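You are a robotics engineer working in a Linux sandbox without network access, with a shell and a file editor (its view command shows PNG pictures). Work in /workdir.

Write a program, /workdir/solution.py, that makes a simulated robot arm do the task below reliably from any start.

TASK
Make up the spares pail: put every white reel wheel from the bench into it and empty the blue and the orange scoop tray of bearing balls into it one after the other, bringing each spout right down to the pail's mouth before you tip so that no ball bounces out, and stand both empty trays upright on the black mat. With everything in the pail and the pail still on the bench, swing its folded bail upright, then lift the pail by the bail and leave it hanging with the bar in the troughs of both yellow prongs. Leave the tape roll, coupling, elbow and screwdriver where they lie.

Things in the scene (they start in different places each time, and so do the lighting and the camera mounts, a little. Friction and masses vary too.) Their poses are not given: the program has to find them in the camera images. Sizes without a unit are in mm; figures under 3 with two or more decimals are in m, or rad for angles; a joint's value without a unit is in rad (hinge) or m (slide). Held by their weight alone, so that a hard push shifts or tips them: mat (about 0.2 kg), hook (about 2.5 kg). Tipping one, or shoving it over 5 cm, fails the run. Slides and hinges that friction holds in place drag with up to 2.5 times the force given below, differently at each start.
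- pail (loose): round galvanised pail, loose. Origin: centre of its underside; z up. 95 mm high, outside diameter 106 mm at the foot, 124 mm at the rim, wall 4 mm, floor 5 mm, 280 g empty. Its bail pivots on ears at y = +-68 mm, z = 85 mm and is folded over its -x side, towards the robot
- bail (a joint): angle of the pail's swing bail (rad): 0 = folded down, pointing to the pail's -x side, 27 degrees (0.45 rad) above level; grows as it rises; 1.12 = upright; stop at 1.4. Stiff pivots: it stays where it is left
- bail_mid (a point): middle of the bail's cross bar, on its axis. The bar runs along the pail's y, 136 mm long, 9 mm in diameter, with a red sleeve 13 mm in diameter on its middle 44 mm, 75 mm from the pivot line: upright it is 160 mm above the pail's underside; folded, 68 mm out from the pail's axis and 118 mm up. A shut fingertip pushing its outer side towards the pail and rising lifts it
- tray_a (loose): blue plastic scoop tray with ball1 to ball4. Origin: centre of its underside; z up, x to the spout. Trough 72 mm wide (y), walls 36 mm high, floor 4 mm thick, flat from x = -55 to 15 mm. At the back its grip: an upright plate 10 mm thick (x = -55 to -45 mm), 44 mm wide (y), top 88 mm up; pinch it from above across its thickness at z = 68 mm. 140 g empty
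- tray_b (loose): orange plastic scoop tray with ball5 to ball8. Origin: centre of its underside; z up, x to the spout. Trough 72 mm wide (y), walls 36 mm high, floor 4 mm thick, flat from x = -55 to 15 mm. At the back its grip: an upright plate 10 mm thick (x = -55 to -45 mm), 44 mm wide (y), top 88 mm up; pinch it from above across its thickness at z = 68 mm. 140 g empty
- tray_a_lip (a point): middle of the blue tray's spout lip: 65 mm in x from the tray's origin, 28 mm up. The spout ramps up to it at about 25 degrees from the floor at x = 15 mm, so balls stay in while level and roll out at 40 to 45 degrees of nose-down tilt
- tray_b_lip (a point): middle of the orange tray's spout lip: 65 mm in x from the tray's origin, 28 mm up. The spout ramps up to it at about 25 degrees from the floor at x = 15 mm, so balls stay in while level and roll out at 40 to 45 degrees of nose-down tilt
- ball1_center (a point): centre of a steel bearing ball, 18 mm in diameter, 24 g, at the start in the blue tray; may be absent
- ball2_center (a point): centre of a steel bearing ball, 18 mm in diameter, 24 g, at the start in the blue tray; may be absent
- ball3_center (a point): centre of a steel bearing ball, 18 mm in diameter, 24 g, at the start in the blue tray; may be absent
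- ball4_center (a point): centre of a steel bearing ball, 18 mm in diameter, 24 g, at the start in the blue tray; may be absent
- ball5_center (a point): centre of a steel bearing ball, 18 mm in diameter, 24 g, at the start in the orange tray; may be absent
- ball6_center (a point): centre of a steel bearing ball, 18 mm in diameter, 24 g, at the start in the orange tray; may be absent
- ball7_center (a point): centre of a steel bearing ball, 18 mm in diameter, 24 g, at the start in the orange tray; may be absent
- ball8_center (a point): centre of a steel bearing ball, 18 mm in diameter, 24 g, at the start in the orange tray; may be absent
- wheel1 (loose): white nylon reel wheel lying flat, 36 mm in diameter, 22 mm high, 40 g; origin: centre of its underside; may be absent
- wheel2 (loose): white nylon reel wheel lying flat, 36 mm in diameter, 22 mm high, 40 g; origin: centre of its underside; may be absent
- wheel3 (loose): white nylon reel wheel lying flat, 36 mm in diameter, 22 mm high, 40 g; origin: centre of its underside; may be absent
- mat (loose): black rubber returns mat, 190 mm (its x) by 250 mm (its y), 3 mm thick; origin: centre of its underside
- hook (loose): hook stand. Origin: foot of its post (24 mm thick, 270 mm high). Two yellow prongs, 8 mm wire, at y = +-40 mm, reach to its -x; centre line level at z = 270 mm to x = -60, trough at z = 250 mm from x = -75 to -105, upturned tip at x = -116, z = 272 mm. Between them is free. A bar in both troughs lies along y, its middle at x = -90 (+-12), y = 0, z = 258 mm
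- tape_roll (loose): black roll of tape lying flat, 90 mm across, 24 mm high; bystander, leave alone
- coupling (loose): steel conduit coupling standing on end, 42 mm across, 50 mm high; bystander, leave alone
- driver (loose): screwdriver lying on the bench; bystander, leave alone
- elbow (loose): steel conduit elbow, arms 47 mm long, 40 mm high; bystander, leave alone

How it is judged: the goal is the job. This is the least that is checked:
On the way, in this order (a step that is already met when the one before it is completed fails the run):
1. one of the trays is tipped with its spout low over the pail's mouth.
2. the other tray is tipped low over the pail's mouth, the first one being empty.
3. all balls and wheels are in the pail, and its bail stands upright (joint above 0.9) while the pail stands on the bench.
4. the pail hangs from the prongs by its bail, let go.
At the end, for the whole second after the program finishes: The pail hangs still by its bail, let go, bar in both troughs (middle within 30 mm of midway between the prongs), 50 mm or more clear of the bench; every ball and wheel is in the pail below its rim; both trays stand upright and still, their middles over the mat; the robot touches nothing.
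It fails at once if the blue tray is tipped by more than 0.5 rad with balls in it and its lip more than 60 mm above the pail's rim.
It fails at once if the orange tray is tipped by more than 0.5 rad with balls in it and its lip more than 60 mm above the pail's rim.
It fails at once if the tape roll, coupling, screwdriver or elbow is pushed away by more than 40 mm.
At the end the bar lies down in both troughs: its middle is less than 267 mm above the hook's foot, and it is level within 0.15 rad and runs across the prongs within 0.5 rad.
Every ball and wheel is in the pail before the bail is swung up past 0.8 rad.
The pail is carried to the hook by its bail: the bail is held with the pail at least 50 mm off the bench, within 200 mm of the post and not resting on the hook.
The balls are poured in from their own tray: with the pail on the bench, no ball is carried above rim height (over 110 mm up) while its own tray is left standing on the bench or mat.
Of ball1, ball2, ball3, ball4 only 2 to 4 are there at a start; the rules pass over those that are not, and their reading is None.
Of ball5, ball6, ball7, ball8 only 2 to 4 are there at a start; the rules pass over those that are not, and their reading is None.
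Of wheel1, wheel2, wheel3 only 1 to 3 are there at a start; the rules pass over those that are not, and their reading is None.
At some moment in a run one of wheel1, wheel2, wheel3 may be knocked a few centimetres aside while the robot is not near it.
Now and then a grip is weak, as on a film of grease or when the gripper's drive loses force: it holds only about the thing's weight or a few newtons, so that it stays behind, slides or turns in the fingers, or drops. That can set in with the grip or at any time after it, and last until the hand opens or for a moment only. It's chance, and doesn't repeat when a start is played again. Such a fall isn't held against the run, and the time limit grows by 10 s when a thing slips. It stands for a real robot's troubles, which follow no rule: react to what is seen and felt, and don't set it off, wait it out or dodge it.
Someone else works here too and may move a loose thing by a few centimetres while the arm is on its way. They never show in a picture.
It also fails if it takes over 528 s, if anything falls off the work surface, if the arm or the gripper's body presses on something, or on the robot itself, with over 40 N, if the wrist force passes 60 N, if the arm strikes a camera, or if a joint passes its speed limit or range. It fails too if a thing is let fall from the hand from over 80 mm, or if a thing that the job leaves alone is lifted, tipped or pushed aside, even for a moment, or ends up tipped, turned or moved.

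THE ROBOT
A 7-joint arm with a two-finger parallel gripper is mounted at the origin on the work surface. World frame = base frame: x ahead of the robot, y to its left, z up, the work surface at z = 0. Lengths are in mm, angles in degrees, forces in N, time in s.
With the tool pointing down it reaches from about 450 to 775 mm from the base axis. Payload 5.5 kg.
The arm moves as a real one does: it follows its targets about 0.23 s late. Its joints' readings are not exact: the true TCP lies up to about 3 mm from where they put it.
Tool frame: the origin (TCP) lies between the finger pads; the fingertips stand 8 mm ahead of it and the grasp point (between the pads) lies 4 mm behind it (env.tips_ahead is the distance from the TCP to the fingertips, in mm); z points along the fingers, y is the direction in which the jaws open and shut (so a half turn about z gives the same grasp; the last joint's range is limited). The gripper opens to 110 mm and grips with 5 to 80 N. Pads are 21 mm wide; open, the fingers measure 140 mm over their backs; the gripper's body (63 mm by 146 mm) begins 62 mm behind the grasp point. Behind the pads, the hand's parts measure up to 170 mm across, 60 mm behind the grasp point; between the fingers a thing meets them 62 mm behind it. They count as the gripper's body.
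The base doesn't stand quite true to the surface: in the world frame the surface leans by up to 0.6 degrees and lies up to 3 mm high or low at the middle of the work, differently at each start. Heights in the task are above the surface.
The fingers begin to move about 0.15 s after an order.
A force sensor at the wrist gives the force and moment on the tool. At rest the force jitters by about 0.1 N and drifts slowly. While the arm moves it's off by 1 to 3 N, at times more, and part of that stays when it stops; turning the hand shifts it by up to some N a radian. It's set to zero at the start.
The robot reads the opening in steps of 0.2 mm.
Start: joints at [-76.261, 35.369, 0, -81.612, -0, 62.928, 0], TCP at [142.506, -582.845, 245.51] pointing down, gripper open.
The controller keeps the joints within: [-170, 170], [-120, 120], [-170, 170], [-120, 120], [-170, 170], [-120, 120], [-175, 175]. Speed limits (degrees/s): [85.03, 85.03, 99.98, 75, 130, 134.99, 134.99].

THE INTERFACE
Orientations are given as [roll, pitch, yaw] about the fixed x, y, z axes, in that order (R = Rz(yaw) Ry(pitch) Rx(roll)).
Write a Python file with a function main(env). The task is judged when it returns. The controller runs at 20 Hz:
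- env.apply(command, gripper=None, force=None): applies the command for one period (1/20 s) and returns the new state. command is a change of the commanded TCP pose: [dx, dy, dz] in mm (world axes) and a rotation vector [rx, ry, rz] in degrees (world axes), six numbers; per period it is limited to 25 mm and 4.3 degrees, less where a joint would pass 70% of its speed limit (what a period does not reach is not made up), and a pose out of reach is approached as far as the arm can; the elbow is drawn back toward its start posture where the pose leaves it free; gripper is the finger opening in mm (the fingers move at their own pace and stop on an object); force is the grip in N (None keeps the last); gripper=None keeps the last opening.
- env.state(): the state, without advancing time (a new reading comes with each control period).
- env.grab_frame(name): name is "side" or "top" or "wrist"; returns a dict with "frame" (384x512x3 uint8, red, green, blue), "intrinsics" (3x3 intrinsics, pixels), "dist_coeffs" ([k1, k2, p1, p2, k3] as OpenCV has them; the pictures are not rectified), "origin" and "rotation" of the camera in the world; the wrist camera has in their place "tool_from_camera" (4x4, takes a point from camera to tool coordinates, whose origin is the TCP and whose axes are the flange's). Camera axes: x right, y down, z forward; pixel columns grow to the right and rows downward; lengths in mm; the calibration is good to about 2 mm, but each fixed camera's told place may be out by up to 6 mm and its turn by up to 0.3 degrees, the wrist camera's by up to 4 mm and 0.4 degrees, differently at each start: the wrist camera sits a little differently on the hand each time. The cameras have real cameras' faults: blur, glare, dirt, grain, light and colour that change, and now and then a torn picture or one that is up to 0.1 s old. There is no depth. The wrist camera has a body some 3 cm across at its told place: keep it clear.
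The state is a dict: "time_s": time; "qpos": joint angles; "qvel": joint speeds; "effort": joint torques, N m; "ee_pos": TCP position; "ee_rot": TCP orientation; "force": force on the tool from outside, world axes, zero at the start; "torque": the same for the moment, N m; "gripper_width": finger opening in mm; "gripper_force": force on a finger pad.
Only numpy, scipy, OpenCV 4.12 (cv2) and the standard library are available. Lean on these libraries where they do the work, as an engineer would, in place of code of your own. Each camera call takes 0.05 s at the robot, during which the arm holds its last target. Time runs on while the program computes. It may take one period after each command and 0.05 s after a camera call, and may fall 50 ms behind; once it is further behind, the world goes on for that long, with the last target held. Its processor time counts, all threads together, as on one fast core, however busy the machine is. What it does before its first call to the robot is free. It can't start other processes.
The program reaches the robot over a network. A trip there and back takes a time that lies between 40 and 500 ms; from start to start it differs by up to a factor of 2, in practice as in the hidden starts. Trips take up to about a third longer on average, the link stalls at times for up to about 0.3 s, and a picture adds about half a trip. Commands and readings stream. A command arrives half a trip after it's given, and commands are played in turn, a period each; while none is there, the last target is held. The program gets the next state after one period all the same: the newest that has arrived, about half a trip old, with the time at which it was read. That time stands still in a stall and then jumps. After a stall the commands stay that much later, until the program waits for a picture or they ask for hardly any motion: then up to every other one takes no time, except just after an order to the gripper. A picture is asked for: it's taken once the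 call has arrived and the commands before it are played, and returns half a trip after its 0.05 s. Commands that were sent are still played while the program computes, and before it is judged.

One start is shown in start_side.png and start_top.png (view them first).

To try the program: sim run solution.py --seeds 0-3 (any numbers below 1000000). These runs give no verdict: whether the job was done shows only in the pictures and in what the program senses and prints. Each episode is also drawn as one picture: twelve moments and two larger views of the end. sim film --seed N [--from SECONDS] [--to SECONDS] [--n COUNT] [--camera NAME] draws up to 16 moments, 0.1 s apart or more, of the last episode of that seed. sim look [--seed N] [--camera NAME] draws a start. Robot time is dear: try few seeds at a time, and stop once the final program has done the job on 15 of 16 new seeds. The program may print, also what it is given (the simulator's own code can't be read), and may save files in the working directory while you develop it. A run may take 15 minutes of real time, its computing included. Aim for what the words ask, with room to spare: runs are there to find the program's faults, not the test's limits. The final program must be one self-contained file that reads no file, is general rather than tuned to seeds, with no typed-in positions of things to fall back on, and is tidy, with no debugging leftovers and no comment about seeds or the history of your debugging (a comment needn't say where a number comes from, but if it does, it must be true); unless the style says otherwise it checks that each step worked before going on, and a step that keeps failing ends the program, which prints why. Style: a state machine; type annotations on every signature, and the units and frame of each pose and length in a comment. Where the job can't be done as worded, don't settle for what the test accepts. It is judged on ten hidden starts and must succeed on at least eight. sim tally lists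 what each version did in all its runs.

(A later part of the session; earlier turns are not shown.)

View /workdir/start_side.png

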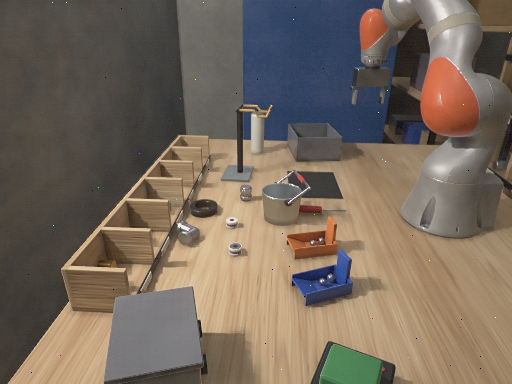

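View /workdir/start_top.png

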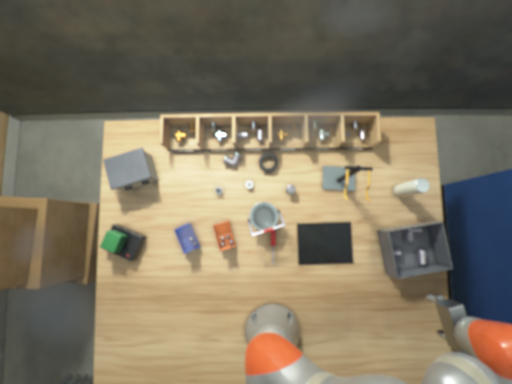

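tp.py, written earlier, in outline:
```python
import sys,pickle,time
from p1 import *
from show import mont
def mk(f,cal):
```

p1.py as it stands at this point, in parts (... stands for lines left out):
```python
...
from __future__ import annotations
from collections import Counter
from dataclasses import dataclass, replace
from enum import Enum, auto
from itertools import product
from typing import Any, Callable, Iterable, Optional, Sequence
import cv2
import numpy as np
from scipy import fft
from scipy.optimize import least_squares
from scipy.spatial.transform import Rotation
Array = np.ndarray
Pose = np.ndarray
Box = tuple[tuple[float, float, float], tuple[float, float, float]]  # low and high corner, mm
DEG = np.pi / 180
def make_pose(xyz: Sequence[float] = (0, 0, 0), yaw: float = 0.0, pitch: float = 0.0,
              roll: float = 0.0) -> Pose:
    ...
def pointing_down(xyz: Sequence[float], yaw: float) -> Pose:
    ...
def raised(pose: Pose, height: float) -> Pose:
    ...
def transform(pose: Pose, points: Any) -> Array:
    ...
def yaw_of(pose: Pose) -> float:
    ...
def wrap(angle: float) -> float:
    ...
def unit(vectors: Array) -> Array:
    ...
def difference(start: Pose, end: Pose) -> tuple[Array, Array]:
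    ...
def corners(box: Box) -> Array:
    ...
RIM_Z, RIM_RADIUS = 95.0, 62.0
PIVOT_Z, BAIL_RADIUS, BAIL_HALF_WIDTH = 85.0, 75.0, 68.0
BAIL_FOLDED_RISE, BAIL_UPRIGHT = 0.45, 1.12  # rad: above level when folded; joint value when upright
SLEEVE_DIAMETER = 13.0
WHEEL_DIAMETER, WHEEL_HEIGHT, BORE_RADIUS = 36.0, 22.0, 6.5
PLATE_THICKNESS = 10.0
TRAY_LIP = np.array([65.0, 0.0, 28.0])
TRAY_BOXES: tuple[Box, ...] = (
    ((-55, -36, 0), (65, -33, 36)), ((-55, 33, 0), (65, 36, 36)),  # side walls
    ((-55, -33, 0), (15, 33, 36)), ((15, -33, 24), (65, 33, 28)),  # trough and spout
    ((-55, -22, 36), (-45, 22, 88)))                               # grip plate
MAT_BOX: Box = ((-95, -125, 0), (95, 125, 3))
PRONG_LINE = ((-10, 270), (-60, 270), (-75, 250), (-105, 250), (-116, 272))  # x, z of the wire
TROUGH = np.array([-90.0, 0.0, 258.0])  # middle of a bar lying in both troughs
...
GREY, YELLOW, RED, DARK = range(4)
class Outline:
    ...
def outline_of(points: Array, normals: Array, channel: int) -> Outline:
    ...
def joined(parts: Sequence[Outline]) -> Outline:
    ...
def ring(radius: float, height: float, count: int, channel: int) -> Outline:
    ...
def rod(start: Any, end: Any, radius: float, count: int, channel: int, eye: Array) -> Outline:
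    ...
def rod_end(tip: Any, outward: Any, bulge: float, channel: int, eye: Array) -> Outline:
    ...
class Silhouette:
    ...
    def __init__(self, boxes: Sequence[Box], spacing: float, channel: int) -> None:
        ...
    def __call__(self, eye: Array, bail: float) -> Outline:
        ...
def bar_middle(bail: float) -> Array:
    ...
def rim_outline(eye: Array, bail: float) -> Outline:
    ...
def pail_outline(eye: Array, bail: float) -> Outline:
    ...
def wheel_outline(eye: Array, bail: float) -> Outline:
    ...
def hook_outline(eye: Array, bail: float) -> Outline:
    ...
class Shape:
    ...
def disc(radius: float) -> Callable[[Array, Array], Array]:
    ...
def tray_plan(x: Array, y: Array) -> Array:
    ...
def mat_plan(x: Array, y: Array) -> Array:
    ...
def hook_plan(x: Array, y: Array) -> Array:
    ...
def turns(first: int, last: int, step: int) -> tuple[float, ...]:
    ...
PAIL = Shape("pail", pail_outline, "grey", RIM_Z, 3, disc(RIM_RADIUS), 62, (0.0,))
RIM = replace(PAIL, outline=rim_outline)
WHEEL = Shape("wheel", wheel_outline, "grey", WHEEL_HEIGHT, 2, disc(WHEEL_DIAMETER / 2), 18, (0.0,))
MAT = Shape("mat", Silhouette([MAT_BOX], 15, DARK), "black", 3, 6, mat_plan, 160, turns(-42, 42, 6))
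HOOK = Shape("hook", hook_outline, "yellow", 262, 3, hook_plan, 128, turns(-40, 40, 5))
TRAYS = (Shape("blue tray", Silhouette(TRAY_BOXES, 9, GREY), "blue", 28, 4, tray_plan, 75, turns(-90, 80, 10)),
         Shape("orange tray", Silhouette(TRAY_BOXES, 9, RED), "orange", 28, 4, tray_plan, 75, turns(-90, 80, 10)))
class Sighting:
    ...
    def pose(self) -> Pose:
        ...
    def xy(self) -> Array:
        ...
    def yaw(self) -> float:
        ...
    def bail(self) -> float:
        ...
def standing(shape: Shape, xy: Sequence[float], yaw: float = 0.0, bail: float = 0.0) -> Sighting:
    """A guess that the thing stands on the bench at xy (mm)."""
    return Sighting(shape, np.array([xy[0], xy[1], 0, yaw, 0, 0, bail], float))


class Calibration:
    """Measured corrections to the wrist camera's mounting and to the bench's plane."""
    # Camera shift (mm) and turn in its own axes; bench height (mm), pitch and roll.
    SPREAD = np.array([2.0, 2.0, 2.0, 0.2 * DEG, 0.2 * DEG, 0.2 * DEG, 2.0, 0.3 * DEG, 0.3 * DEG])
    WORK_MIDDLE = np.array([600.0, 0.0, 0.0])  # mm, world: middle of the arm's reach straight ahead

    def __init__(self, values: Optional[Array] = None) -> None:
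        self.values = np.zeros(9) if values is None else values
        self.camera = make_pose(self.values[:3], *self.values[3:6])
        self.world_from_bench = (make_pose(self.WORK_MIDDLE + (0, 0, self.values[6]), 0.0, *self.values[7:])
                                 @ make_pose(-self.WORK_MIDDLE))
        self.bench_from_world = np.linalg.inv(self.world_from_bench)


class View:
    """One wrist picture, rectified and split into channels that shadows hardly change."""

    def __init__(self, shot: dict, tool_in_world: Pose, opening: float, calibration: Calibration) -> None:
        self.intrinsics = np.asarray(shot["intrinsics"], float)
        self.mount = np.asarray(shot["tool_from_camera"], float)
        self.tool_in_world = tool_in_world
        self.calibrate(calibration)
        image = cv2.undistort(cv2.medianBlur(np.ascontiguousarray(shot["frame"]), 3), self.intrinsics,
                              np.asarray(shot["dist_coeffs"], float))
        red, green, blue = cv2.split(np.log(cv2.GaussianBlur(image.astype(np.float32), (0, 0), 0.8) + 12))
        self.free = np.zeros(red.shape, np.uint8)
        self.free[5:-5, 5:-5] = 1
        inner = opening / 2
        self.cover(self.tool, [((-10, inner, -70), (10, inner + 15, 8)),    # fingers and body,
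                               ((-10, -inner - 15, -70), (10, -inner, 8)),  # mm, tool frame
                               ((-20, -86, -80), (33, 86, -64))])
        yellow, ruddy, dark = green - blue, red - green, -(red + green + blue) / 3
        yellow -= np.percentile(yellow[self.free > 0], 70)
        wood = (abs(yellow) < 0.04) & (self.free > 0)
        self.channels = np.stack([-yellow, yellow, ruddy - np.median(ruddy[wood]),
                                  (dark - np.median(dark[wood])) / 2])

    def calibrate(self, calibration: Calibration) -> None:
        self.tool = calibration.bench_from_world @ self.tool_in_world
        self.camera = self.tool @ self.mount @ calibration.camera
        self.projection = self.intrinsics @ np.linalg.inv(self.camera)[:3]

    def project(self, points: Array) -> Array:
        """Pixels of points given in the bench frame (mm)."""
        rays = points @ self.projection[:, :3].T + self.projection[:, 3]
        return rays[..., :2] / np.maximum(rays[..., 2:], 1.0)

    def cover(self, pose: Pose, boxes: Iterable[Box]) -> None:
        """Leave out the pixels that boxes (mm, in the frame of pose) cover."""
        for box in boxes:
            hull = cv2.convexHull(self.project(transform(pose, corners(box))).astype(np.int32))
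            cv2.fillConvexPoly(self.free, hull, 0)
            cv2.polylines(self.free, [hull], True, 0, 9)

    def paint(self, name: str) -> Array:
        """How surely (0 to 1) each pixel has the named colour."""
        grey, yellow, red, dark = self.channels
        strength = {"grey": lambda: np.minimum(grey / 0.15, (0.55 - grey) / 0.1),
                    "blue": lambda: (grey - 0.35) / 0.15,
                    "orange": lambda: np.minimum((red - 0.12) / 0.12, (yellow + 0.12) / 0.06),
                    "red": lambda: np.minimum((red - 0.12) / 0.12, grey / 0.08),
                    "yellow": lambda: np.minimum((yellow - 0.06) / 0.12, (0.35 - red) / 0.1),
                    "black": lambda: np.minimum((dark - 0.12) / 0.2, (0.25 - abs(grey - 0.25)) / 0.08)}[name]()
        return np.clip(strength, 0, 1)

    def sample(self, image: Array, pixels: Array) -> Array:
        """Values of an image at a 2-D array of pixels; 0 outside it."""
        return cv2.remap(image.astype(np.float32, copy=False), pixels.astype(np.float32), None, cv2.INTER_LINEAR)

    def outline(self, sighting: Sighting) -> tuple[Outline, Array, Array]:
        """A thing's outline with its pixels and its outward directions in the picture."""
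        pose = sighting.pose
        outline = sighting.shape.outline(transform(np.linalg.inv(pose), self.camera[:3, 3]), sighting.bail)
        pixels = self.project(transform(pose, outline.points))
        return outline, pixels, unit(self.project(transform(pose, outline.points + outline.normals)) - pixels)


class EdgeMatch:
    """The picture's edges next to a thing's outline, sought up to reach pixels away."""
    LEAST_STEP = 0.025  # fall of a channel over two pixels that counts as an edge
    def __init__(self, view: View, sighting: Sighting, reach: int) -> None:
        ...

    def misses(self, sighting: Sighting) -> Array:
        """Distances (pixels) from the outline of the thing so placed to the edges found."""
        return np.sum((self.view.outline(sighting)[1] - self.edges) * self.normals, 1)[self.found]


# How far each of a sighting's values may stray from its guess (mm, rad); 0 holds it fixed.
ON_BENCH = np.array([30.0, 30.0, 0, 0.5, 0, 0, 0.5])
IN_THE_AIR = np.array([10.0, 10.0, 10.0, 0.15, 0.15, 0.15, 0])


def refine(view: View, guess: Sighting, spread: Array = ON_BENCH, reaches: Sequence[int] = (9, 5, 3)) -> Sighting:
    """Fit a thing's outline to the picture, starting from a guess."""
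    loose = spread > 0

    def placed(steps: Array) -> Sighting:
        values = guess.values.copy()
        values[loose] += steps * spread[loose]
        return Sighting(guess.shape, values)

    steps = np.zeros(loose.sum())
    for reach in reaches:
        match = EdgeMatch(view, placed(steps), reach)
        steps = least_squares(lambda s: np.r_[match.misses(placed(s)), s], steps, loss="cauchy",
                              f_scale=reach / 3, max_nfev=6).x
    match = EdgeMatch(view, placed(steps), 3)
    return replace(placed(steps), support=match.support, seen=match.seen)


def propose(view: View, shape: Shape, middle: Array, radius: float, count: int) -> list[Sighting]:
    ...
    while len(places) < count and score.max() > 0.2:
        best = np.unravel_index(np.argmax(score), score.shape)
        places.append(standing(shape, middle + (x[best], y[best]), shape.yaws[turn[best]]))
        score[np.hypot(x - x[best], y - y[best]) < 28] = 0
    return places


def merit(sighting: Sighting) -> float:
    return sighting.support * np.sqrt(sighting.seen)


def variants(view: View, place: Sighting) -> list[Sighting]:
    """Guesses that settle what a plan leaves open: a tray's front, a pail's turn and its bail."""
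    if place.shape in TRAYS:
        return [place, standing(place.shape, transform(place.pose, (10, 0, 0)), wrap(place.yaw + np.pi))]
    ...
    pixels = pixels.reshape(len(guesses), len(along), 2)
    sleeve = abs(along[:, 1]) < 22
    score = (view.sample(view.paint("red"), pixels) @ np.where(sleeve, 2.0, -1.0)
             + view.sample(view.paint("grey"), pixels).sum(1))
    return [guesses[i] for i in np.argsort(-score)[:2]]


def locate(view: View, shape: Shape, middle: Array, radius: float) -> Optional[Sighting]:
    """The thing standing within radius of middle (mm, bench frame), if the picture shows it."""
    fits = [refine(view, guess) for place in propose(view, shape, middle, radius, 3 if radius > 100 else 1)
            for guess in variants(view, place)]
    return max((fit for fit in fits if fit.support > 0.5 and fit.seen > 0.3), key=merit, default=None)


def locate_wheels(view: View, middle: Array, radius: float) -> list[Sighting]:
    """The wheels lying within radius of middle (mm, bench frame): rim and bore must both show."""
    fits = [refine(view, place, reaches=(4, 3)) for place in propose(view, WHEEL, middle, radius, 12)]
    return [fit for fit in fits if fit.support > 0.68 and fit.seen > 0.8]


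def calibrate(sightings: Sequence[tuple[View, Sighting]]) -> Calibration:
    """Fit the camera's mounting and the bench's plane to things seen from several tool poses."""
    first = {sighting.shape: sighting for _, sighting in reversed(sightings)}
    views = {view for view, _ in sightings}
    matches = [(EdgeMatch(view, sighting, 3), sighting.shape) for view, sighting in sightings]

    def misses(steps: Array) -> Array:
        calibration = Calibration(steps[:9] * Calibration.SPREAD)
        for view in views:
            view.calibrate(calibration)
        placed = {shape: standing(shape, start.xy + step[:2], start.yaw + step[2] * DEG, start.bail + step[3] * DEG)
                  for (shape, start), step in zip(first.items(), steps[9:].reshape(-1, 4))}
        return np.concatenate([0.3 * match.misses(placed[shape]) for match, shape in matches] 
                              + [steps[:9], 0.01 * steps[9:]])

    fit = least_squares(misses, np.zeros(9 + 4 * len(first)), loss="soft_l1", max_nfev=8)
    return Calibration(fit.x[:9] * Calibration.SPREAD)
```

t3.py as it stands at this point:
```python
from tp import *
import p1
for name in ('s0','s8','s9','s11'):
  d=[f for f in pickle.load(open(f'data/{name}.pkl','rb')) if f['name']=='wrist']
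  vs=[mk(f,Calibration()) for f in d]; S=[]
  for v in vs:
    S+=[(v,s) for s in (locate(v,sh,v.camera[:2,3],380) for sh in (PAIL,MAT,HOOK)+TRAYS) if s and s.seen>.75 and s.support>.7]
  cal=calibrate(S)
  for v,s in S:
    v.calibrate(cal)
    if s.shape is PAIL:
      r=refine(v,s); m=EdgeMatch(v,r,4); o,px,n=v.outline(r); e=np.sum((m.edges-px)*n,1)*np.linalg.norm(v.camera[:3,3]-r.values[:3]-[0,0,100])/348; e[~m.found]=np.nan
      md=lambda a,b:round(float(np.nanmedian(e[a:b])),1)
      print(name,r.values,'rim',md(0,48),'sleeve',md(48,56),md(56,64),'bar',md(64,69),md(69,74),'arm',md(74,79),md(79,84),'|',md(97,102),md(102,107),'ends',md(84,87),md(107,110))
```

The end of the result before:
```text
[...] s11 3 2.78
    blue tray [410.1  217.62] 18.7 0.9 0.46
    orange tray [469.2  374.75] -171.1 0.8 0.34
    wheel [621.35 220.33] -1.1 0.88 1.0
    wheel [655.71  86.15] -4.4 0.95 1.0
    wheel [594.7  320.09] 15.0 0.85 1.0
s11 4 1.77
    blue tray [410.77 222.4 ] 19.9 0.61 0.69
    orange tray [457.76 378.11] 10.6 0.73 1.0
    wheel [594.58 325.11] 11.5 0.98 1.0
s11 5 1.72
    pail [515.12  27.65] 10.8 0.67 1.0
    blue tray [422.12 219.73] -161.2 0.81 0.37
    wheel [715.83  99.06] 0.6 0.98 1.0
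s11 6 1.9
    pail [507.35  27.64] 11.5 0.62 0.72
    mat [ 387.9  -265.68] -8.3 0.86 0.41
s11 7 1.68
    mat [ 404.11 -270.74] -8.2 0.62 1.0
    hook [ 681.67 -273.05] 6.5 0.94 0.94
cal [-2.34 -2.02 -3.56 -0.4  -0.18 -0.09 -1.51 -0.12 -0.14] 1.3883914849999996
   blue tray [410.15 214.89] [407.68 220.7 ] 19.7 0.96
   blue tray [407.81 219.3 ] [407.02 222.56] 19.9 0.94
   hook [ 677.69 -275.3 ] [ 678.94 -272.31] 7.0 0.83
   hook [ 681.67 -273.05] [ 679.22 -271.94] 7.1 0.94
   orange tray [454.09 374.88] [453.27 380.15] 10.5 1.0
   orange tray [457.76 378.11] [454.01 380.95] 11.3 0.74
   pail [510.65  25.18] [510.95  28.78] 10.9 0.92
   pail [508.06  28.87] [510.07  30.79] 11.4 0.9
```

```bash
cd /workdir; echo
```

View /workdir/m.png

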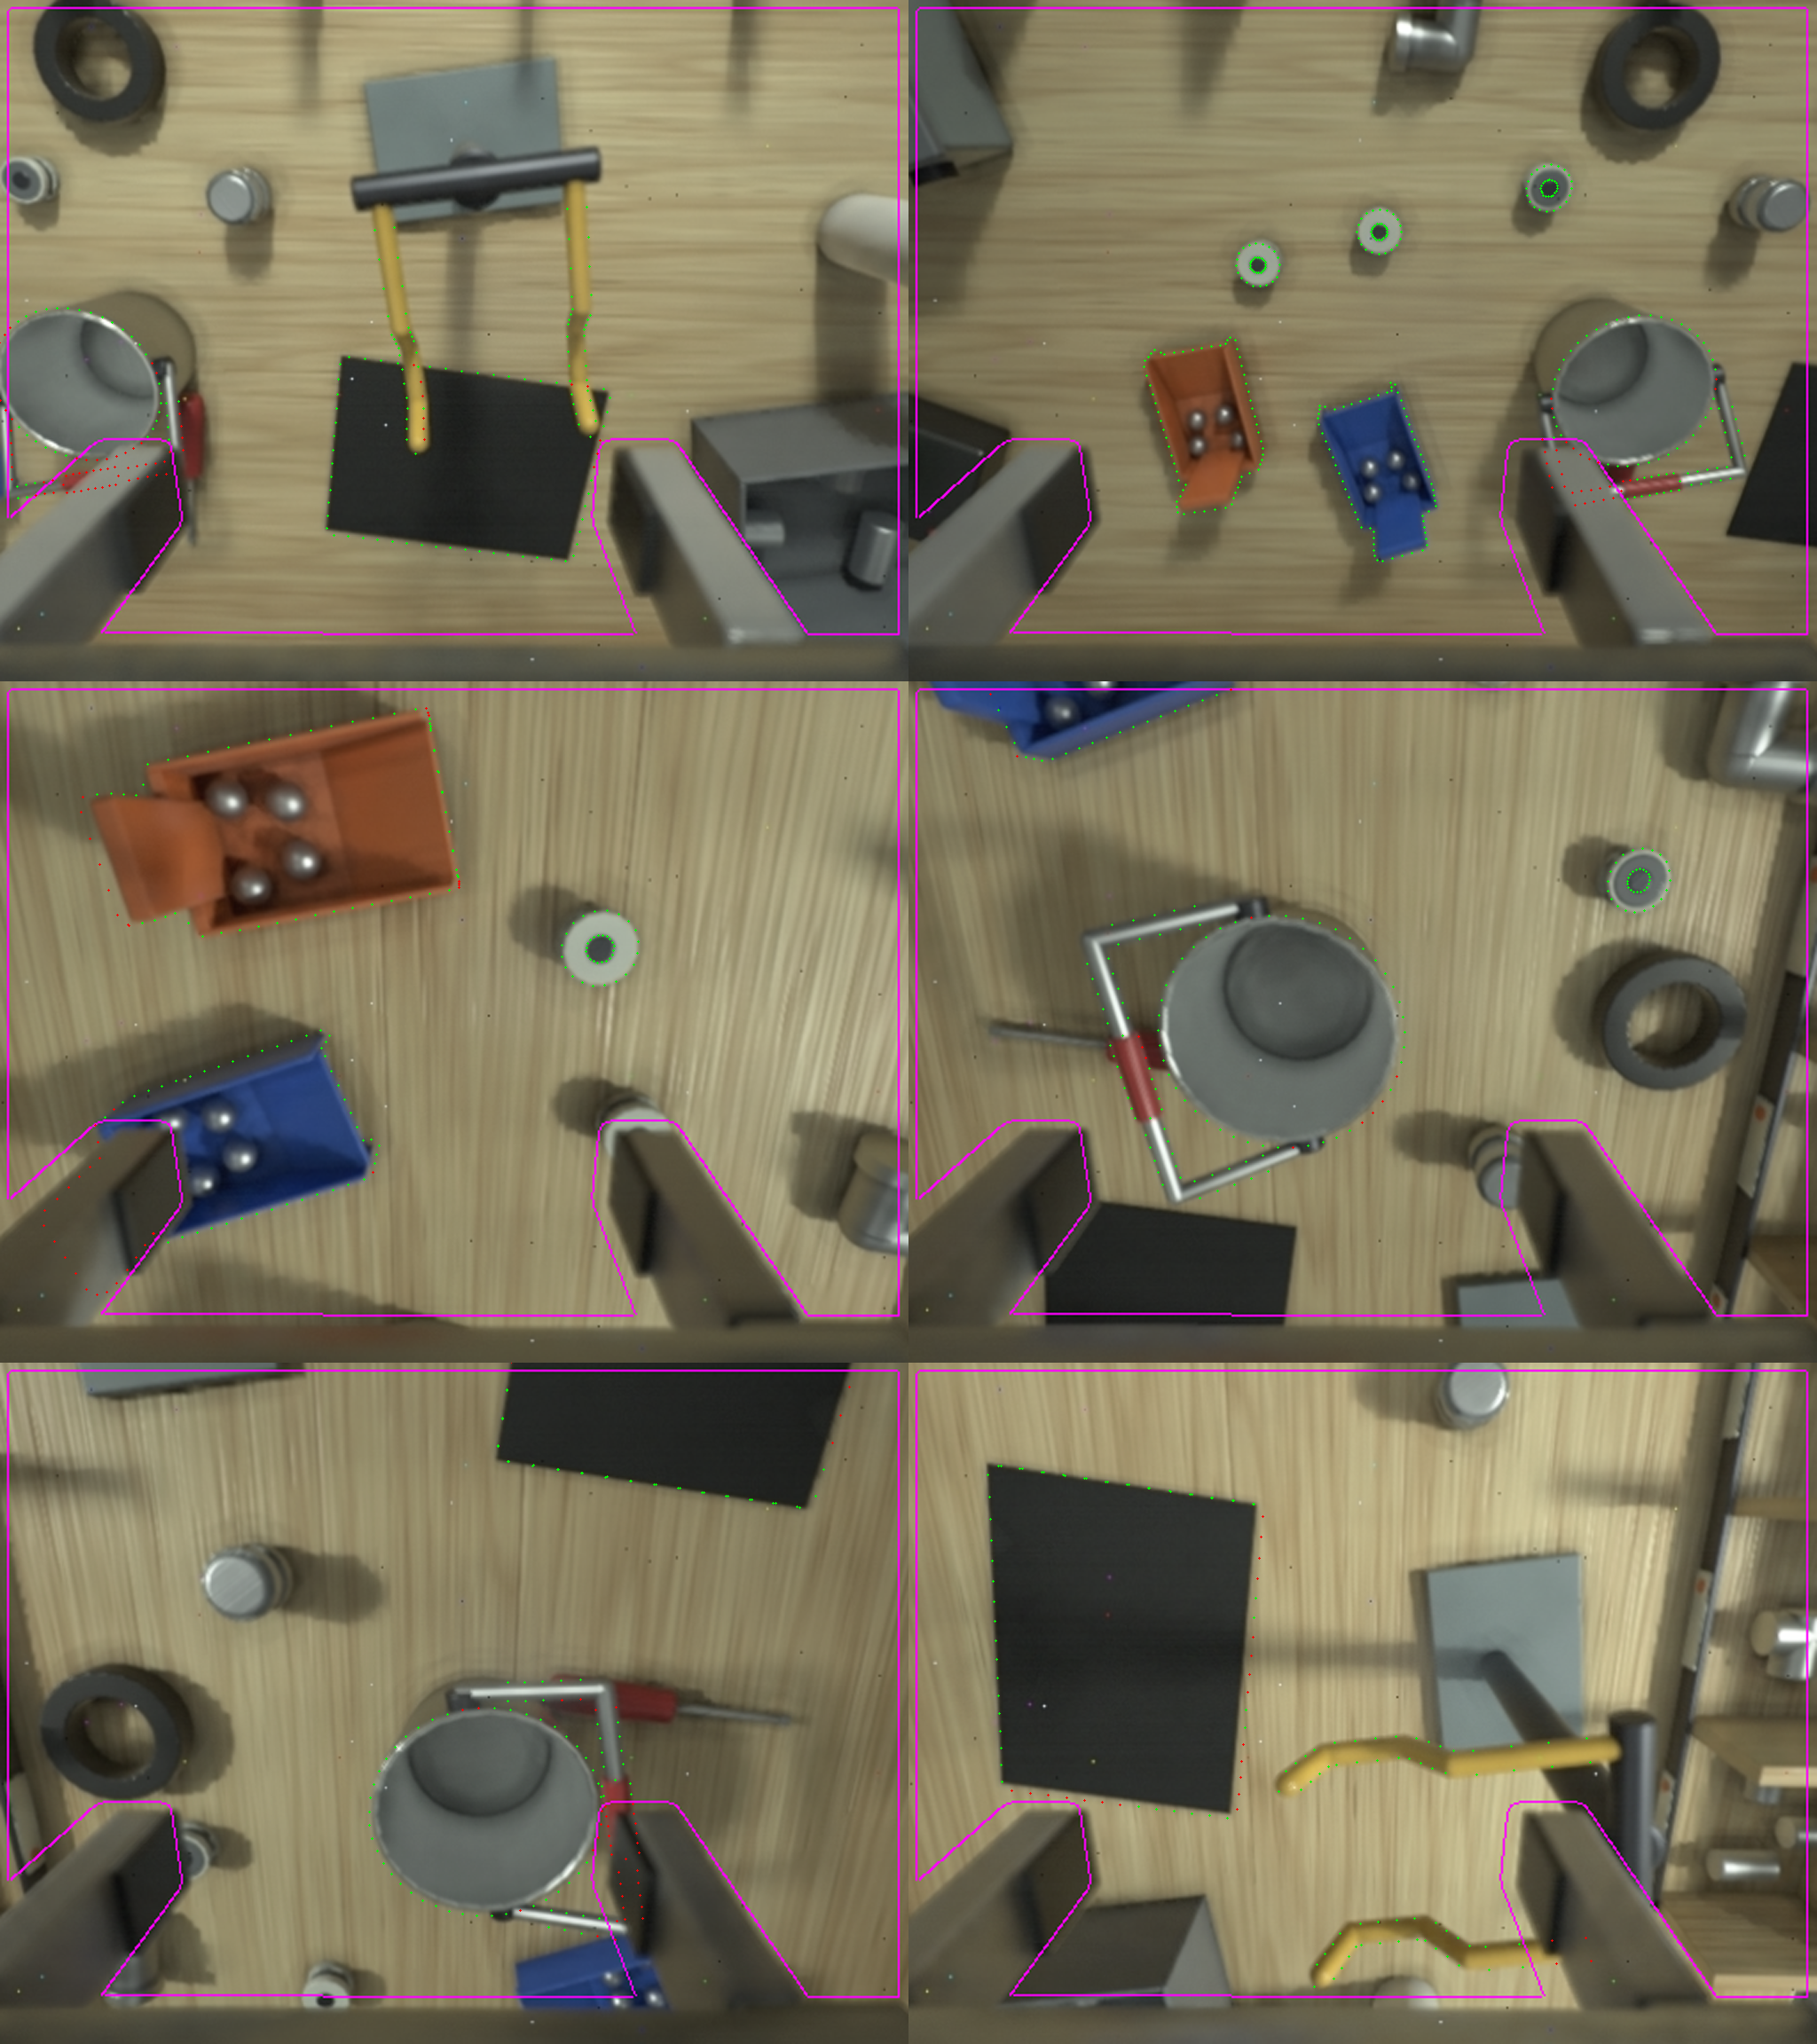

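```bash
cd /workdir; python3 - <<'E'
s=open('p1.py').read()
s=s.replace("bench height (mm), pitch and roll.","bench height (mm), pitch and roll; focal scale.")
s=s.replace("2.0, 0.3 * DEG, 0.3 * DEG])","2.5, 0.4 * DEG, 0.4 * DEG, 0.006])")
s=s.replace("np.zeros(9) if","np.zeros_like(self.SPREAD) if").replace("*self.values[7:])","*self.values[7:9])")
s=s.replace("        self.world_from_bench = (","        self.zoom = np.diag([1 + self.values[9], 1 + self.values[9], 1])\n        self.world_from_bench = (")
s=s.replace("self.intrinsics @ np.linalg.inv(self.camera)","self.intrinsics @ calibration.zoom @ np.linalg.inv(self.camera)")
a=s.index("def calibrate(sightings")
s=s[:a]+'''def calibrate(sightings: Sequence[tuple[View, Sighting]]) -> Calibration:
    """Fit the camera's mounting and the bench's plane to things seen from several tool poses."""
    first = {sighting.shape: sighting for _, sighting in reversed(sightings)}
    views = {view for view, _ in sightings}
    matches = [(EdgeMatch(view, sighting, 3), sighting.shape) for view, sighting in sightings]
    count = len(Calibration.SPREAD)

    def misses(steps: Array) -> Array:
        calibration = Calibration(steps[:count] * Calibration.SPREAD)
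        for view in views:
            view.calibrate(calibration)
        placed = {shape: standing(shape, start.xy + step[:2], start.yaw + step[2] * DEG, start.bail + step[3] * DEG)
                  for (shape, start), step in zip(first.items(), steps[count:].reshape(-1, 4))}
        pixels = np.concatenate([match.misses(placed[shape]) for match, shape in matches])
        return np.r_[0.4 * pixels, steps[:count], 0.01 * steps[count:]]

    fit = least_squares(misses, np.zeros(count + 4 * len(first)), loss="soft_l1", max_nfev=10)
    return Calibration(fit.x[:count] * Calibration.SPREAD)
'''
s=s.replace("ON_BENCH = np.array([30.0, 30.0, 0, 0.5, 0, 0, 0.5])\n","ON_BENCH = np.array([30.0, 30.0, 0, 0.5, 0, 0, 0.5])\nNEAR_BENCH = np.array([30.0, 30.0, 5.0, 0.5, 0, 0, 0.5])\n")
s=s.replace("radius: float) -> Optional[Sighting]:","radius: float, spread: Array = ON_BENCH) -> Optional[Sighting]:").replace("fits = [refine(view, guess) for place","fits = [refine(view, guess, spread) for place").replace("= (9, 5, 3)","= (14, 8, 5, 3)")
open('p1.py','w').write(s)
E
cat > t3.py <<'E'
from tp import *
import p1
for name in ('s0','s8','s9','s11','old'):
  d=[f for f in pickle.load(open(f'data/{name}.pkl','rb')) if f['name']=='wrist']
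  vs=[mk(f,Calibration()) for f in d]; S=[]
  for v in vs:
    S+=[(v,s) for s in (locate(v,sh,v.camera[:2,3],380,NEAR_BENCH) for sh in (PAIL,MAT,HOOK)+TRAYS) if s and s.seen>.7 and s.support>.7]
  cal=calibrate(S); print(name,np.array(d[0]['intrinsics']).ravel()[[0,4,2,5]],np.array(d[0]['tool_from_camera'])[:3,3],cal.values/[1,1,1,DEG,DEG,DEG,1,DEG,DEG,.01])
  for v,s in sorted(S,key=lambda a:a[1].shape.name):
    v.calibrate(cal); r=refine(v,standing(s.shape,s.xy,s.yaw,s.bail)); r2=refine(v,r,NEAR_BENCH); print('  ',vs.index(v),s.shape.name,s.values[:3],round(s.support,2),r.xy,round(r.yaw/DEG,1),round(r.bail,2),round(r.support,2),'z',r2.values[2].round(1))
E
OMP_NUM_THREADS=1 python3 t3.py
```

```text
s0 [348.52 348.08 257.43 192.78] [ -83.51  -17.48 -128.61] [-3.69 -0.9   0.71 -0.31  0.5   0.08  1.69 -0.54  0.36 -0.39]
   1 blue tray [463.04 230.96  -3.83] 0.98 [466.29 226.68] 1.4 0.0 0.96 z -7.4
   2 blue tray [463.32 226.55   1.36] 0.99 [465.7  225.52] 2.7 0.0 0.99 z 0.5
   4 blue tray [466.07 223.52   0.31] 0.89 [465.93 225.68] 2.3 0.0 0.86 z -2.2
   0 hook [ 648.62 -287.39    1.37] 0.75 [ 651.41 -284.31] 3.7 0.0 0.71 z 1.6
   7 hook [ 652.94 -285.98    0.56] 0.95 [ 654.05 -282.96] 5.2 0.0 0.94 z 0.9
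   0 mat [ 375.45 -270.15   -6.92] 0.88 [ 379.78 -273.2 ] -5.1 0.0 0.92 z -2.3
   1 mat [ 372.11 -273.35  -11.55] 1.0 [ 379.62 -272.7 ] -4.9 0.0 1.0 z -3.3
   7 mat [ 379.05 -272.42   -3.47] 0.96 [ 380.24 -272.15] -5.0 0.0 0.96 z -1.6
   2 orange tray [462.25 389.91  -2.32] 0.97 [465.99 386.91] 20.0 0.0 0.97 z -5.8
   4 orange tray [470.44 385.55   5.51] 0.89 [468.52 386.58] 19.8 0.0 0.92 z 2.0
   1 pail [532.92  17.71   1.7 ] 0.92 [534.9   17.84] -22.0 0.15 0.92 z 1.1
   2 pail [529.48  18.15  -1.99] 0.87 [534.43  18.94] -22.2 0.21 0.91 z 0.4
   5 pail [534.46  16.21   0.12] 0.78 [534.53  18.45] -21.9 0.18 0.79 z -0.8
   6 pail [532.95  17.5    1.83] 0.82 [534.28  17.01] -23.2 0.19 0.82 z 0.0
s8 [348.52 348.08 257.43 192.78] [ -83.51  -17.47 -128.6 ] [-0.47 -8.84 -3.67 -0.2  -0.11 -0.8  -2.44 -1.9  -1.07  0.51]
   1 blue tray [421.92 233.37 -24.39] 0.91 [427.14 230.  ] 155.8 0.0 0.86 z -3.8
   2 blue tray [428.03 221.65  -2.24] 0.98 [423.89 222.4 ] -22.8 0.0 0.97 z 11.4
   4 blue tray [426.94 220.31  -4.39] 0.98 [424.   219.96] -22.7 0.0 0.57 z 8.5
   0 hook [ 658.11 -324.49    0.01] 0.8 [ 673.64 -326.08] -1.7 0.0 0.73 z -5.0
   0 mat [ 372.66 -250.88   -7.11] 0.98 [ 374.22 -249.52] -6.6 0.0 0.85 z 5.5
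   1 mat [ 369.63 -252.08   -6.13] 1.0 [ 372.52 -251.47] -6.0 0.0 0.9 z -1.8
   7 mat [ 375.14 -250.58   -6.6 ] 1.0 [ 373.47 -248.69] -6.7 0.0 1.0 z 2.6
   2 orange tray [438.68 368.83   3.46] 0.89 [429.9  375.48] -17.6 0.0 0.86 z 21.3
   4 orange tray [446.4  369.48   9.23] 0.75 [442.85 371.96] 159.1 0.0 0.62 z 23.6
   1 pail [510.82  61.43   0.17] 0.93 [510.48  62.52] 14.1 0.29 0.75 z 11.3
   5 pail [509.27  61.67  -1.58] 0.91 [508.27  63.33] 13.5 0.25 0.73 z 5.9
s9 [348.52 348.08 257.43 192.78] [ -83.5   -17.47 -128.59] [-4.07  0.49 -0.05 -0.52  0.24 -0.29 -0.3  -0.12 -0.17 -0.45]
   2 blue tray [434.6  377.09  -5.46] 0.96 [431.08 377.93] -27.2 0.0 0.96 z -0.3
   4 blue tray [436.62 379.94  -1.25] 0.91 [432.45 377.3 ] -28.0 0.0 0.92 z 1.4
   0 hook [ 672.15 -282.75   -0.77] 0.93 [ 670.98 -279.97] 4.3 0.0 0.91 z 0.3
   7 hook [ 673.82 -278.6    -0.18] 0.97 [ 671.7  -280.27] 4.0 0.0 0.97 z 1.3
   0 mat [ 375.39 -275.01   -6.93] 0.89 [ 374.62 -274.97] 5.0 0.0 0.91 z -1.3
   1 mat [ 373.32 -275.88   -6.26] 1.0 [ 374.49 -274.65] 5.1 0.0 1.0 z -1.6
   7 mat [ 377.08 -269.61   -4.09] 1.0 [ 375.4 -273.8] 5.0 0.0 1.0 z -1.5
   1 orange tray [468.62 234.09  -6.01] 0.98 [464.58 234.54] -28.4 0.0 0.96 z -1.9
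   2 orange tray [464.58 232.62 -11.38] 0.97 [465.25 233.81] -27.9 0.0 0.97 z -6.5
   4 orange tray [466.83 234.19  -6.76] 0.95 [465.11 233.68] -28.4 0.0 0.85 z -3.3
   1 pail [555.93  17.05  -2.79] 0.9 [553.49  19.05] 12.5 0.14 0.91 z 0.6
   2 pail [552.61  17.61  -3.69] 0.89 [552.89  19.54] 13.1 0.21 0.89 z -0.3
   5 pail [555.49  20.96  -2.71] 0.86 [553.05  19.22] 13.2 0.16 0.86 z 0.0
   6 pail [550.99  17.6   -4.85] 0.76 [552.99  18.07] 12.2 0.16 0.81 z -1.3
s11 [348.52 348.08 257.43 192.78] [ -83.51  -17.47 -128.6 ] [-1.7  -0.4  -1.13 -0.54 -0.17  0.09 -1.47 -0.58 -0.04 -1.13]
   1 blue tray [401.45 220.67 -15.59] 1.0 [405.99 221.48] 19.9 0.0 1.0 z -4.7
   2 blue tray [403.27 219.22  -7.88] 0.97 [405.91 221.42] 20.1 0.0 0.97 z 1.0
   0 hook [ 684.97 -274.21   -2.17] 0.77 [ 679.61 -272.38] 7.4 0.0 0.8 z 0.7
   7 hook [ 681.44 -274.31   -2.83] 0.94 [ 682.12 -272.22] 7.5 0.0 0.94 z 1.1
   0 mat [ 387.98 -271.71  -13.03] 0.97 [ 393.07 -269.25] -7.8 0.0 0.97 z -1.6
   1 mat [ 385.94 -272.74  -10.63] 1.0 [ 392.61 -269.48] -7.6 0.0 1.0 z -2.4
   7 mat [ 396.33 -270.35  -12.61] 1.0 [ 393.45 -268.64] -7.8 0.0 1.0 z -1.1
   2 orange tray [449.71 377.55 -11.27] 1.0 [452.69 380.22] 10.6 0.0 1.0 z -1.0
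   4 orange tray [457.64 378.81  -6.26] 0.78 [454.78 380.16] 11.7 0.0 0.71 z -0.5
   1 pail [508.05  25.44  -6.34] 0.92 [510.61  28.39] 11.3 0.05 0.92 z 2.2
   2 pail [505.11  26.34  -6.38] 0.92 [510.41  28.77] 11.3 0.06 0.92 z 0.2
   5 pail [512.51  26.44  -6.8 ] 0.92 [510.79  28.29] 11.3 0.06 0.92 z -0.1
   6 pail [507.35  30.17  -7.6 ] 0.86 [510.41  27.18] 10.1 0.05 0.85 z -0.9
old [348.52 348.08 257.43 192.78] [ -83.51  -17.48 -128.61] [ 0.6   0.19  0.   -0.33  0.3   0.11 -0.09 -0.39  0.14 -0.27]
   5 blue tray [403.42 388.54  -0.47] 0.91 [403.11 385.54] 2.7 0.0 0.91 z 0.2
   0 hook [ 665.91 -328.7    -0.6 ] 0.81 [ 661.03 -328.83] 6.9 0.0 0.76 z 1.8
   1 hook [ 662.3  -330.17    0.25] 0.99 [ 662.67 -329.  ] 6.5 0.0 1.0 z 1.5
   0 mat [ 396.54 -240.2    -4.31] 0.98 [ 398.   -244.43] -0.5 0.0 0.98 z -1.2
   1 mat [ 400.64 -241.7    -4.49] 1.0 [ 397.67 -244.04] -0.4 0.0 1.0 z -0.8
   2 mat [ 393.94 -240.94   -4.89] 1.0 [ 397.22 -244.28] -0.4 0.0 1.0 z 0.3
   5 orange tray [432.17 235.5   -0.67] 0.9 [432.87 232.82] -9.0 0.0 0.9 z 0.8
   6 orange tray [429.61 230.98  -3.89] 0.87 [432.61 232.43] -9.4 0.0 0.83 z -2.6
   2 pail [524.49  61.01  -0.59] 0.85 [525.2   58.78] 20.1 0.08 0.85 z 0.4
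   3 pail [522.81  58.3   -1.3 ] 0.72 [525.09  58.62] 20.9 0.06 0.75 z -0.3
```

```bash
cd /workdir; python3 - <<'E'
s=open('p1.py').read()
s=s.replace("""        red, green, blue = cv2.split(np.log(cv2.GaussianBlur(image.astype(np.float32), (0, 0), 0.8) + 12))
        self.free = np.zeros(red.shape, np.uint8)""","""        image = cv2.GaussianBlur(image.astype(np.float32), (0, 0), 0.8) + 12
        self.free = np.zeros(image.shape[:2], np.uint8)""")
a=s.index("        yellow, ruddy, dark = "); b=s.index("    def calibrate(self")
s=s[:a]+'''        # Colours are taken relative to the wood of the bench, which fills most of any picture.
        warmth = image[..., 1] / image[..., 2]
        wood = (abs(warmth / np.percentile(warmth[self.free > 0], 70) - 1) < 0.04) & (self.free > 0)
        red, green, blue = cv2.split(image / np.median(image[wood], 0))
        # Differences keep blurred edges in place; log ratios tell colours in light and shade alike.
        self.channels = np.stack([blue - green, green - blue, red - green, -(red + green + blue) / 5])
        self.ratios = np.log([blue / green, red / green, 3 / (red + green + blue)])

'''+s[b:]
a=s.index("        grey, yellow, red, dark = self.channels"); b=s.index("        return np.clip(strength")
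s=s[:a]+'''        cool, red, dark = self.ratios
        strength = {"grey": lambda: np.minimum(cool / 0.15, (0.55 - cool) / 0.1),
                    "blue": lambda: (cool - 0.35) / 0.15,
                    "orange": lambda: np.minimum((red - 0.12) / 0.12, (0.12 - cool) / 0.06),
                    "red": lambda: np.minimum((red - 0.12) / 0.12, cool / 0.08),
                    "yellow": lambda: np.minimum((-cool - 0.06) / 0.12, (0.35 - red) / 0.1),
                    "black": lambda: np.minimum((dark - 0.25) / 0.4, (0.25 - abs(cool - 0.25)) / 0.08)}[name]()
'''+s[b:]
s=s.replace("LEAST_STEP = 0.025","LEAST_STEP = 0.02")
s=s.replace('''    def cover(self, pose: Pose, boxes: Iterable[Box]) -> None:
        """Leave out the pixels that boxes (mm, in the frame of pose) cover."""
        for box in boxes:
            hull = cv2.convexHull(self.project(transform(pose, corners(box))).astype(np.int32))
            cv2.fillConvexPoly(self.free, hull, 0)
            cv2.polylines(self.free, [hull], True, 0, 9)
''','''    def mask(self, pose: Pose, boxes: Iterable[Box]) -> Array:
        """1 on the pixels that boxes (mm, in the frame of pose) take up."""
        mask = np.zeros_like(self.free)
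        for box in boxes:
            pixels = np.round(self.project(transform(pose, corners(box)))).astype(np.int32)
            cv2.fillConvexPoly(mask, cv2.convexHull(pixels), 1)
        return mask

    def cover(self, pose: Pose, boxes: Iterable[Box]) -> None:
        """Leave out the pixels that boxes (mm, in the frame of pose) cover, with a margin."""
        self.free[cv2.dilate(self.mask(pose, boxes), np.ones((11, 11), np.uint8)) > 0] = 0
''')
s=s.replace('''def merit(sighting: Sighting) -> float:
    return sighting.support * np.sqrt(sighting.seen)
''','''def merit(view: View, sighting: Sighting) -> float:
    """How well a fit explains the picture; only the grip plate tells a tray's back from its front."""
    if sighting.shape not in TRAYS:
        return sighting.support * np.sqrt(sighting.seen)
    covered = (view.mask(sighting.pose, TRAY_BOXES) & view.free) > 0
    return float(np.sum(view.paint(sighting.shape.paint)[covered] - 0.5))
''').replace("key=merit, default","key=lambda fit: merit(view, fit),\n               default")
s=s.replace("""    return [fit for fit in fits if fit.support > 0.68 and fit.seen > 0.8]""","""    face = ring(12, WHEEL_HEIGHT, 16, GREY).points
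    grey = view.paint("grey")
    return [fit for fit in fits if fit.support > 0.68 and fit.seen > 0.8
            and np.sort(view.sample(grey, view.project(transform(fit.pose, face))[None]))[0, 2] > 0.4]""")
s=s.replace('loss="soft_l1", max_nfev=10','loss="cauchy", f_scale=1.5, max_nfev=12')
open('p1.py','w').write(s)
E
cat >> t3.py <<'E'
  for i,v in enumerate(vs):
    v.calibrate(cal); print('   w',i,[(w.xy.round(1).tolist(),float(round(w.support,2))) for w in sorted(locate_wheels(v,v.camera[:2,3],400),key=lambda w:w.xy[1])])
E
OMP_NUM_THREADS=1 python3 t3.py
```

```text
s0 [348.52 348.08 257.43 192.78] [ -83.51  -17.48 -128.61] [-3.99 -1.34  0.33 -0.36  0.55  0.02  1.13 -0.24  0.46 -0.13]
   1 blue tray [466.6  229.96   1.16] 0.98 [467.27 226.77] 1.8 0.0 0.88 z -0.5
   2 blue tray [467.14 226.55   7.12] 0.96 [466.93 225.4 ] 2.5 0.0 0.97 z 5.2
   4 blue tray [467.3  224.55   3.22] 0.89 [466.83 225.54] 2.3 0.0 0.86 z 0.2
   0 hook [ 650.37 -286.61    0.64] 1.0 [ 651.85 -282.89] 5.0 0.0 0.98 z 1.7
   7 hook [ 653.06 -285.99    0.43] 1.0 [ 652.65 -283.05] 5.0 0.0 1.0 z 2.0
   0 mat [ 377.58 -270.26   -3.19] 0.9 [ 379.85 -273.41] -5.1 0.0 0.92 z -0.4
   1 mat [ 374.11 -271.84   -8.31] 1.0 [ 380.18 -272.61] -4.9 0.0 1.0 z -0.8
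   7 mat [ 379.39 -272.03   -2.75] 0.96 [ 380.82 -272.35] -5.0 0.0 0.96 z -0.8
   2 orange tray [465.13 389.56   2.39] 1.0 [466.82 387.44] 20.6 0.0 0.98 z -1.8
   4 orange tray [470.48 385.79   5.74] 0.83 [468.33 387.06] 20.1 0.0 0.81 z 1.4
   1 pail [532.22  17.99  -0.43] 0.95 [534.54  17.89] -21.6 0.11 0.95 z -1.8
   2 pail [528.69  16.51  -4.64] 0.84 [534.22  18.9 ] -20.9 0.21 0.83 z -3.0
   5 pail [534.9   15.11  -3.43] 0.78 [534.43  18.48] -20.1 0.17 0.76 z -3.3
   6 pail [533.36  18.59  -0.84] 0.81 [534.24  16.96] -24.8 0.15 0.79 z -2.9
   w 0 []
   w 1 [([681.4, 100.2], 1.0), ([634.3, 209.5], 0.98)]
   w 2 [([680.9, 100.9], 0.95), ([634.0, 209.7], 1.0), ([591.6, 340.1], 0.95)]
   w 3 [([681.0, 99.9], 0.95), ([634.3, 208.7], 0.98), ([591.9, 339.2], 0.98)]
   w 4 [([591.4, 340.7], 1.0)]
   w 5 [([681.6, 100.6], 1.0)]
   w 6 [([681.1, 99.8], 1.0)]
   w 7 []
s8 [348.52 348.08 257.43 192.78] [ -83.51  -17.47 -128.6 ] [-0.01  0.45 -0.86 -0.71  0.04  0.05 -1.67 -0.16  0.22  0.02]
   1 blue tray [428.62 228.46 -11.13] 0.83 [429.29 223.74] 157.0 0.0 0.78 z -7.6
   2 blue tray [429.56 221.45  -0.63] 0.98 [429.31 220.09] -22.9 0.0 0.98 z 0.8
   4 blue tray [428.11 221.42  -1.73] 0.91 [428.9  220.01] -22.3 0.0 0.93 z 0.5
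   0 hook [ 659.11 -324.86    0.13] 1.0 [ 658.5  -324.02] -2.8 0.0 0.98 z 3.6
   0 mat [ 374.64 -251.01   -3.77] 0.98 [ 374.63 -253.05] -6.2 0.0 0.98 z 0.2
   1 mat [ 371.67 -250.67   -2.87] 1.0 [ 374.67 -252.81] -6.1 0.0 1.0 z 0.1
   7 mat [ 376.15 -250.25   -4.38] 1.0 [ 375.45 -252.62] -6.2 0.0 1.0 z 0.9
   2 orange tray [439.09 370.23   2.87] 0.97 [435.51 370.25] -17.6 0.0 0.97 z 4.7
   4 orange tray [437.64 371.55   1.9 ] 0.77 [436.1  370.09] -19.4 0.0 0.76 z 2.2
   1 pail [509.48  62.23  -3.52] 0.92 [509.36  61.68] 12.2 0.18 0.93 z -0.9
   5 pail [509.26  61.14  -5.22] 0.81 [509.83  61.42] 14.8 0.13 0.78 z -2.4
   6 pail [510.77  61.96  -4.62] 0.8 [509.67  60.71] 13.4 0.15 0.79 z -2.8
   w 0 []
   w 1 [([680.0, 84.9], 1.0), ([652.7, 198.6], 1.0)]
   w 2 [([679.1, 86.1], 0.98), ([657.2, 274.9], 1.0)]
   w 3 [([679.2, 84.5], 0.98), ([657.7, 273.7], 1.0)]
   w 4 [([657.1, 274.9], 1.0)]
   w 5 [([680.3, 84.9], 1.0)]
   w 6 [([680.2, 84.7], 1.0)]
   w 7 []
s9 [348.52 348.08 257.43 192.78] [ -83.5   -17.47 -128.59] [-3.33  0.52  0.12 -0.51  0.13 -0.27 -0.07  0.01 -0.08 -0.44]
   2 blue tray [440.09 374.06   3.49] 0.94 [432.83 377.35] -27.1 0.0 0.94 z 7.7
   4 blue tray [436.81 379.57  -0.44] 0.91 [432.97 377.12] -27.9 0.0 0.92 z 0.9
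   0 hook [ 673.45 -282.81    0.15] 1.0 [ 671.34 -279.9 ] 4.1 0.0 1.0 z 1.4
   7 hook [ 673.76 -278.6    -0.13] 1.0 [ 671.31 -279.95] 3.9 0.0 1.0 z 1.5
   0 mat [ 377.15 -274.94   -3.9 ] 0.91 [ 375.04 -274.2 ] 5.0 0.0 0.91 z 0.8
   1 mat [ 375.31 -274.32   -3.16] 1.0 [ 375.37 -273.74] 5.1 0.0 1.0 z -0.0
   7 mat [ 378.04 -269.25   -2.07] 1.0 [ 375.31 -273.37] 4.9 0.0 1.0 z 0.4
   1 orange tray [469.56 235.66  -7.62] 0.91 [466.26 235.59] 151.8 0.0 0.89 z -3.6
   2 orange tray [467.93 231.36  -4.91] 0.95 [466.3  232.89] -28.2 0.0 0.95 z -1.4
   4 orange tray [467.28 235.05  -3.95] 0.98 [465.4  233.69] -28.7 0.0 0.97 z -1.5
   1 pail [555.94  17.08  -4.3 ] 0.87 [554.11  19.22] 11.8 0.08 0.9 z -1.4
   2 pail [552.88  17.43  -3.82] 0.79 [553.33  20.23] 14.4 0.17 0.79 z -1.3
   5 pail [556.1   20.39  -5.23] 0.74 [553.48  19.74] 15.2 0.14 0.67 z -3.4
   w 0 []
   w 1 [([662.0, 93.9], 1.0), ([643.6, 196.6], 1.0), ([594.5, 314.7], 0.98)]
   w 2 [([642.9, 197.2], 1.0), ([593.8, 314.5], 0.95)]
   w 3 [([661.2, 93.6], 0.98), ([643.3, 195.9], 0.98), ([594.3, 313.3], 0.98)]
   w 4 [([593.0, 314.8], 1.0)]
   w 5 [([661.4, 94.3], 1.0)]
   w 6 [([661.7, 92.7], 1.0), ([643.6, 195.7], 0.98)]
   w 7 []
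s11 [348.52 348.08 257.43 192.78] [ -83.51  -17.47 -128.6 ] [-3.06 -1.3  -2.24 -0.59 -0.    0.01 -2.07 -0.42 -0.06 -0.59]
   1 blue tray [404.76 219.15 -11.2 ] 1.0 [406.99 220.42] 20.2 0.0 0.98 z -2.4
   2 blue tray [406.39 218.26  -3.39] 0.98 [406.95 219.98] 20.4 0.0 0.98 z 3.2
   4 blue tray [405.04 200.42 -35.25] 0.79 [409.81 212.75] 20.0 0.0 0.48 z -27.2
   0 hook [ 677.55 -274.82   -3.47] 1.0 [ 681.2  -271.38] 7.7 0.0 1.0 z 1.2
   7 hook [ 681.41 -274.37   -3.18] 1.0 [ 680.64 -271.85] 7.5 0.0 1.0 z 1.4
   0 mat [ 390.02 -271.71   -9.19] 0.97 [ 393.65 -269.73] -7.7 0.0 0.97 z -0.2
   1 mat [ 388.15 -271.07   -6.93] 1.0 [ 393.65 -269.38] -7.6 0.0 1.0 z 0.1
   7 mat [ 397.35 -269.87  -10.07] 1.0 [ 394.36 -268.68] -7.7 0.0 1.0 z -1.0
   2 orange tray [452.24 377.18  -7.79] 0.98 [453.81 379.94] 11.2 0.0 0.98 z 0.2
   4 orange tray [457.95 378.28  -5.6 ] 0.78 [454.15 380.04] 11.5 0.0 0.78 z 5.7
   1 pail [507.29  25.68  -8.5 ] 0.94 [511.02  28.2 ] 11.2 0.06 0.94 z -0.7
   2 pail [505.15  25.83  -6.64] 0.89 [510.81  28.59] 10.9 0.09 0.87 z -0.5
   5 pail [512.57  25.88  -8.33] 0.76 [510.53  28.46] 14.3 -0.08 0.71 z -1.8
   6 pail [507.53  31.12  -9.06] 0.8 [510.81  27.04] 9.4 0.05 0.81 z -2.6
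   w 0 []
   w 1 [([659.4, 88.3], 1.0), ([622.8, 224.9], 0.98), ([594.2, 326.7], 1.0)]
   w 2 [([658.6, 88.7], 1.0), ([622.3, 225.1], 1.0), ([593.6, 326.6], 1.0)]
   w 3 [([658.6, 88.1], 0.98), ([622.6, 224.2], 1.0), ([594.1, 325.7], 0.98)]
   w 4 [([592.8, 327.1], 1.0)]
   w 5 [([714.1, 102.8], 0.98)]
   w 6 []
   w 7 []
old [348.52 348.08 257.43 192.78] [ -83.51  -17.48 -128.61] [ 1.32 -0.69 -0.82 -0.26  0.21  0.03 -0.85 -0.14 -0.01 -0.03]
   5 blue tray [402.99 388.91  -1.24] 0.91 [403.1  385.98] 2.6 0.0 0.91 z 0.1
   0 hook [ 660.08 -328.22   -0.47] 1.0 [ 661.44 -329.99] 6.6 0.0 1.0 z 1.1
   1 hook [ 662.13 -330.02   -0.28] 0.99 [ 660.86 -330.5 ] 6.2 0.0 0.97 z 1.0
   0 mat [ 397.74 -240.49   -1.7 ] 0.98 [ 398.63 -244.17] -0.5 0.0 0.98 z 0.1
   1 mat [ 401.3  -242.2    -2.09] 1.0 [ 398.16 -244.21] -0.5 0.0 1.0 z 0.2
   2 mat [ 395.24 -239.76   -2.54] 1.0 [ 397.78 -243.23] -0.4 0.0 1.0 z 0.3
   5 orange tray [432.01 234.98   0.62] 0.96 [432.23 232.32] -9.4 0.0 0.86 z 1.9
   6 orange tray [429.41 231.8   -0.4 ] 0.92 [431.78 231.89] -9.6 0.0 0.91 z 1.2
   2 pail [524.03  60.86  -1.45] 0.79 [524.95  58.2 ] 19.3 0.08 0.79 z -0.0
   3 pail [522.66  57.92  -2.56] 0.71 [525.01  58.75] 20.8 0.02 0.65 z -0.9
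   w 0 []
   w 1 []
   w 2 [([670.4, 84.4], 0.95)]
   w 3 [([670.3, 85.3], 1.0)]
   w 4 [([669.7, 84.7], 1.0)]
   w 5 []
   w 6 []
```

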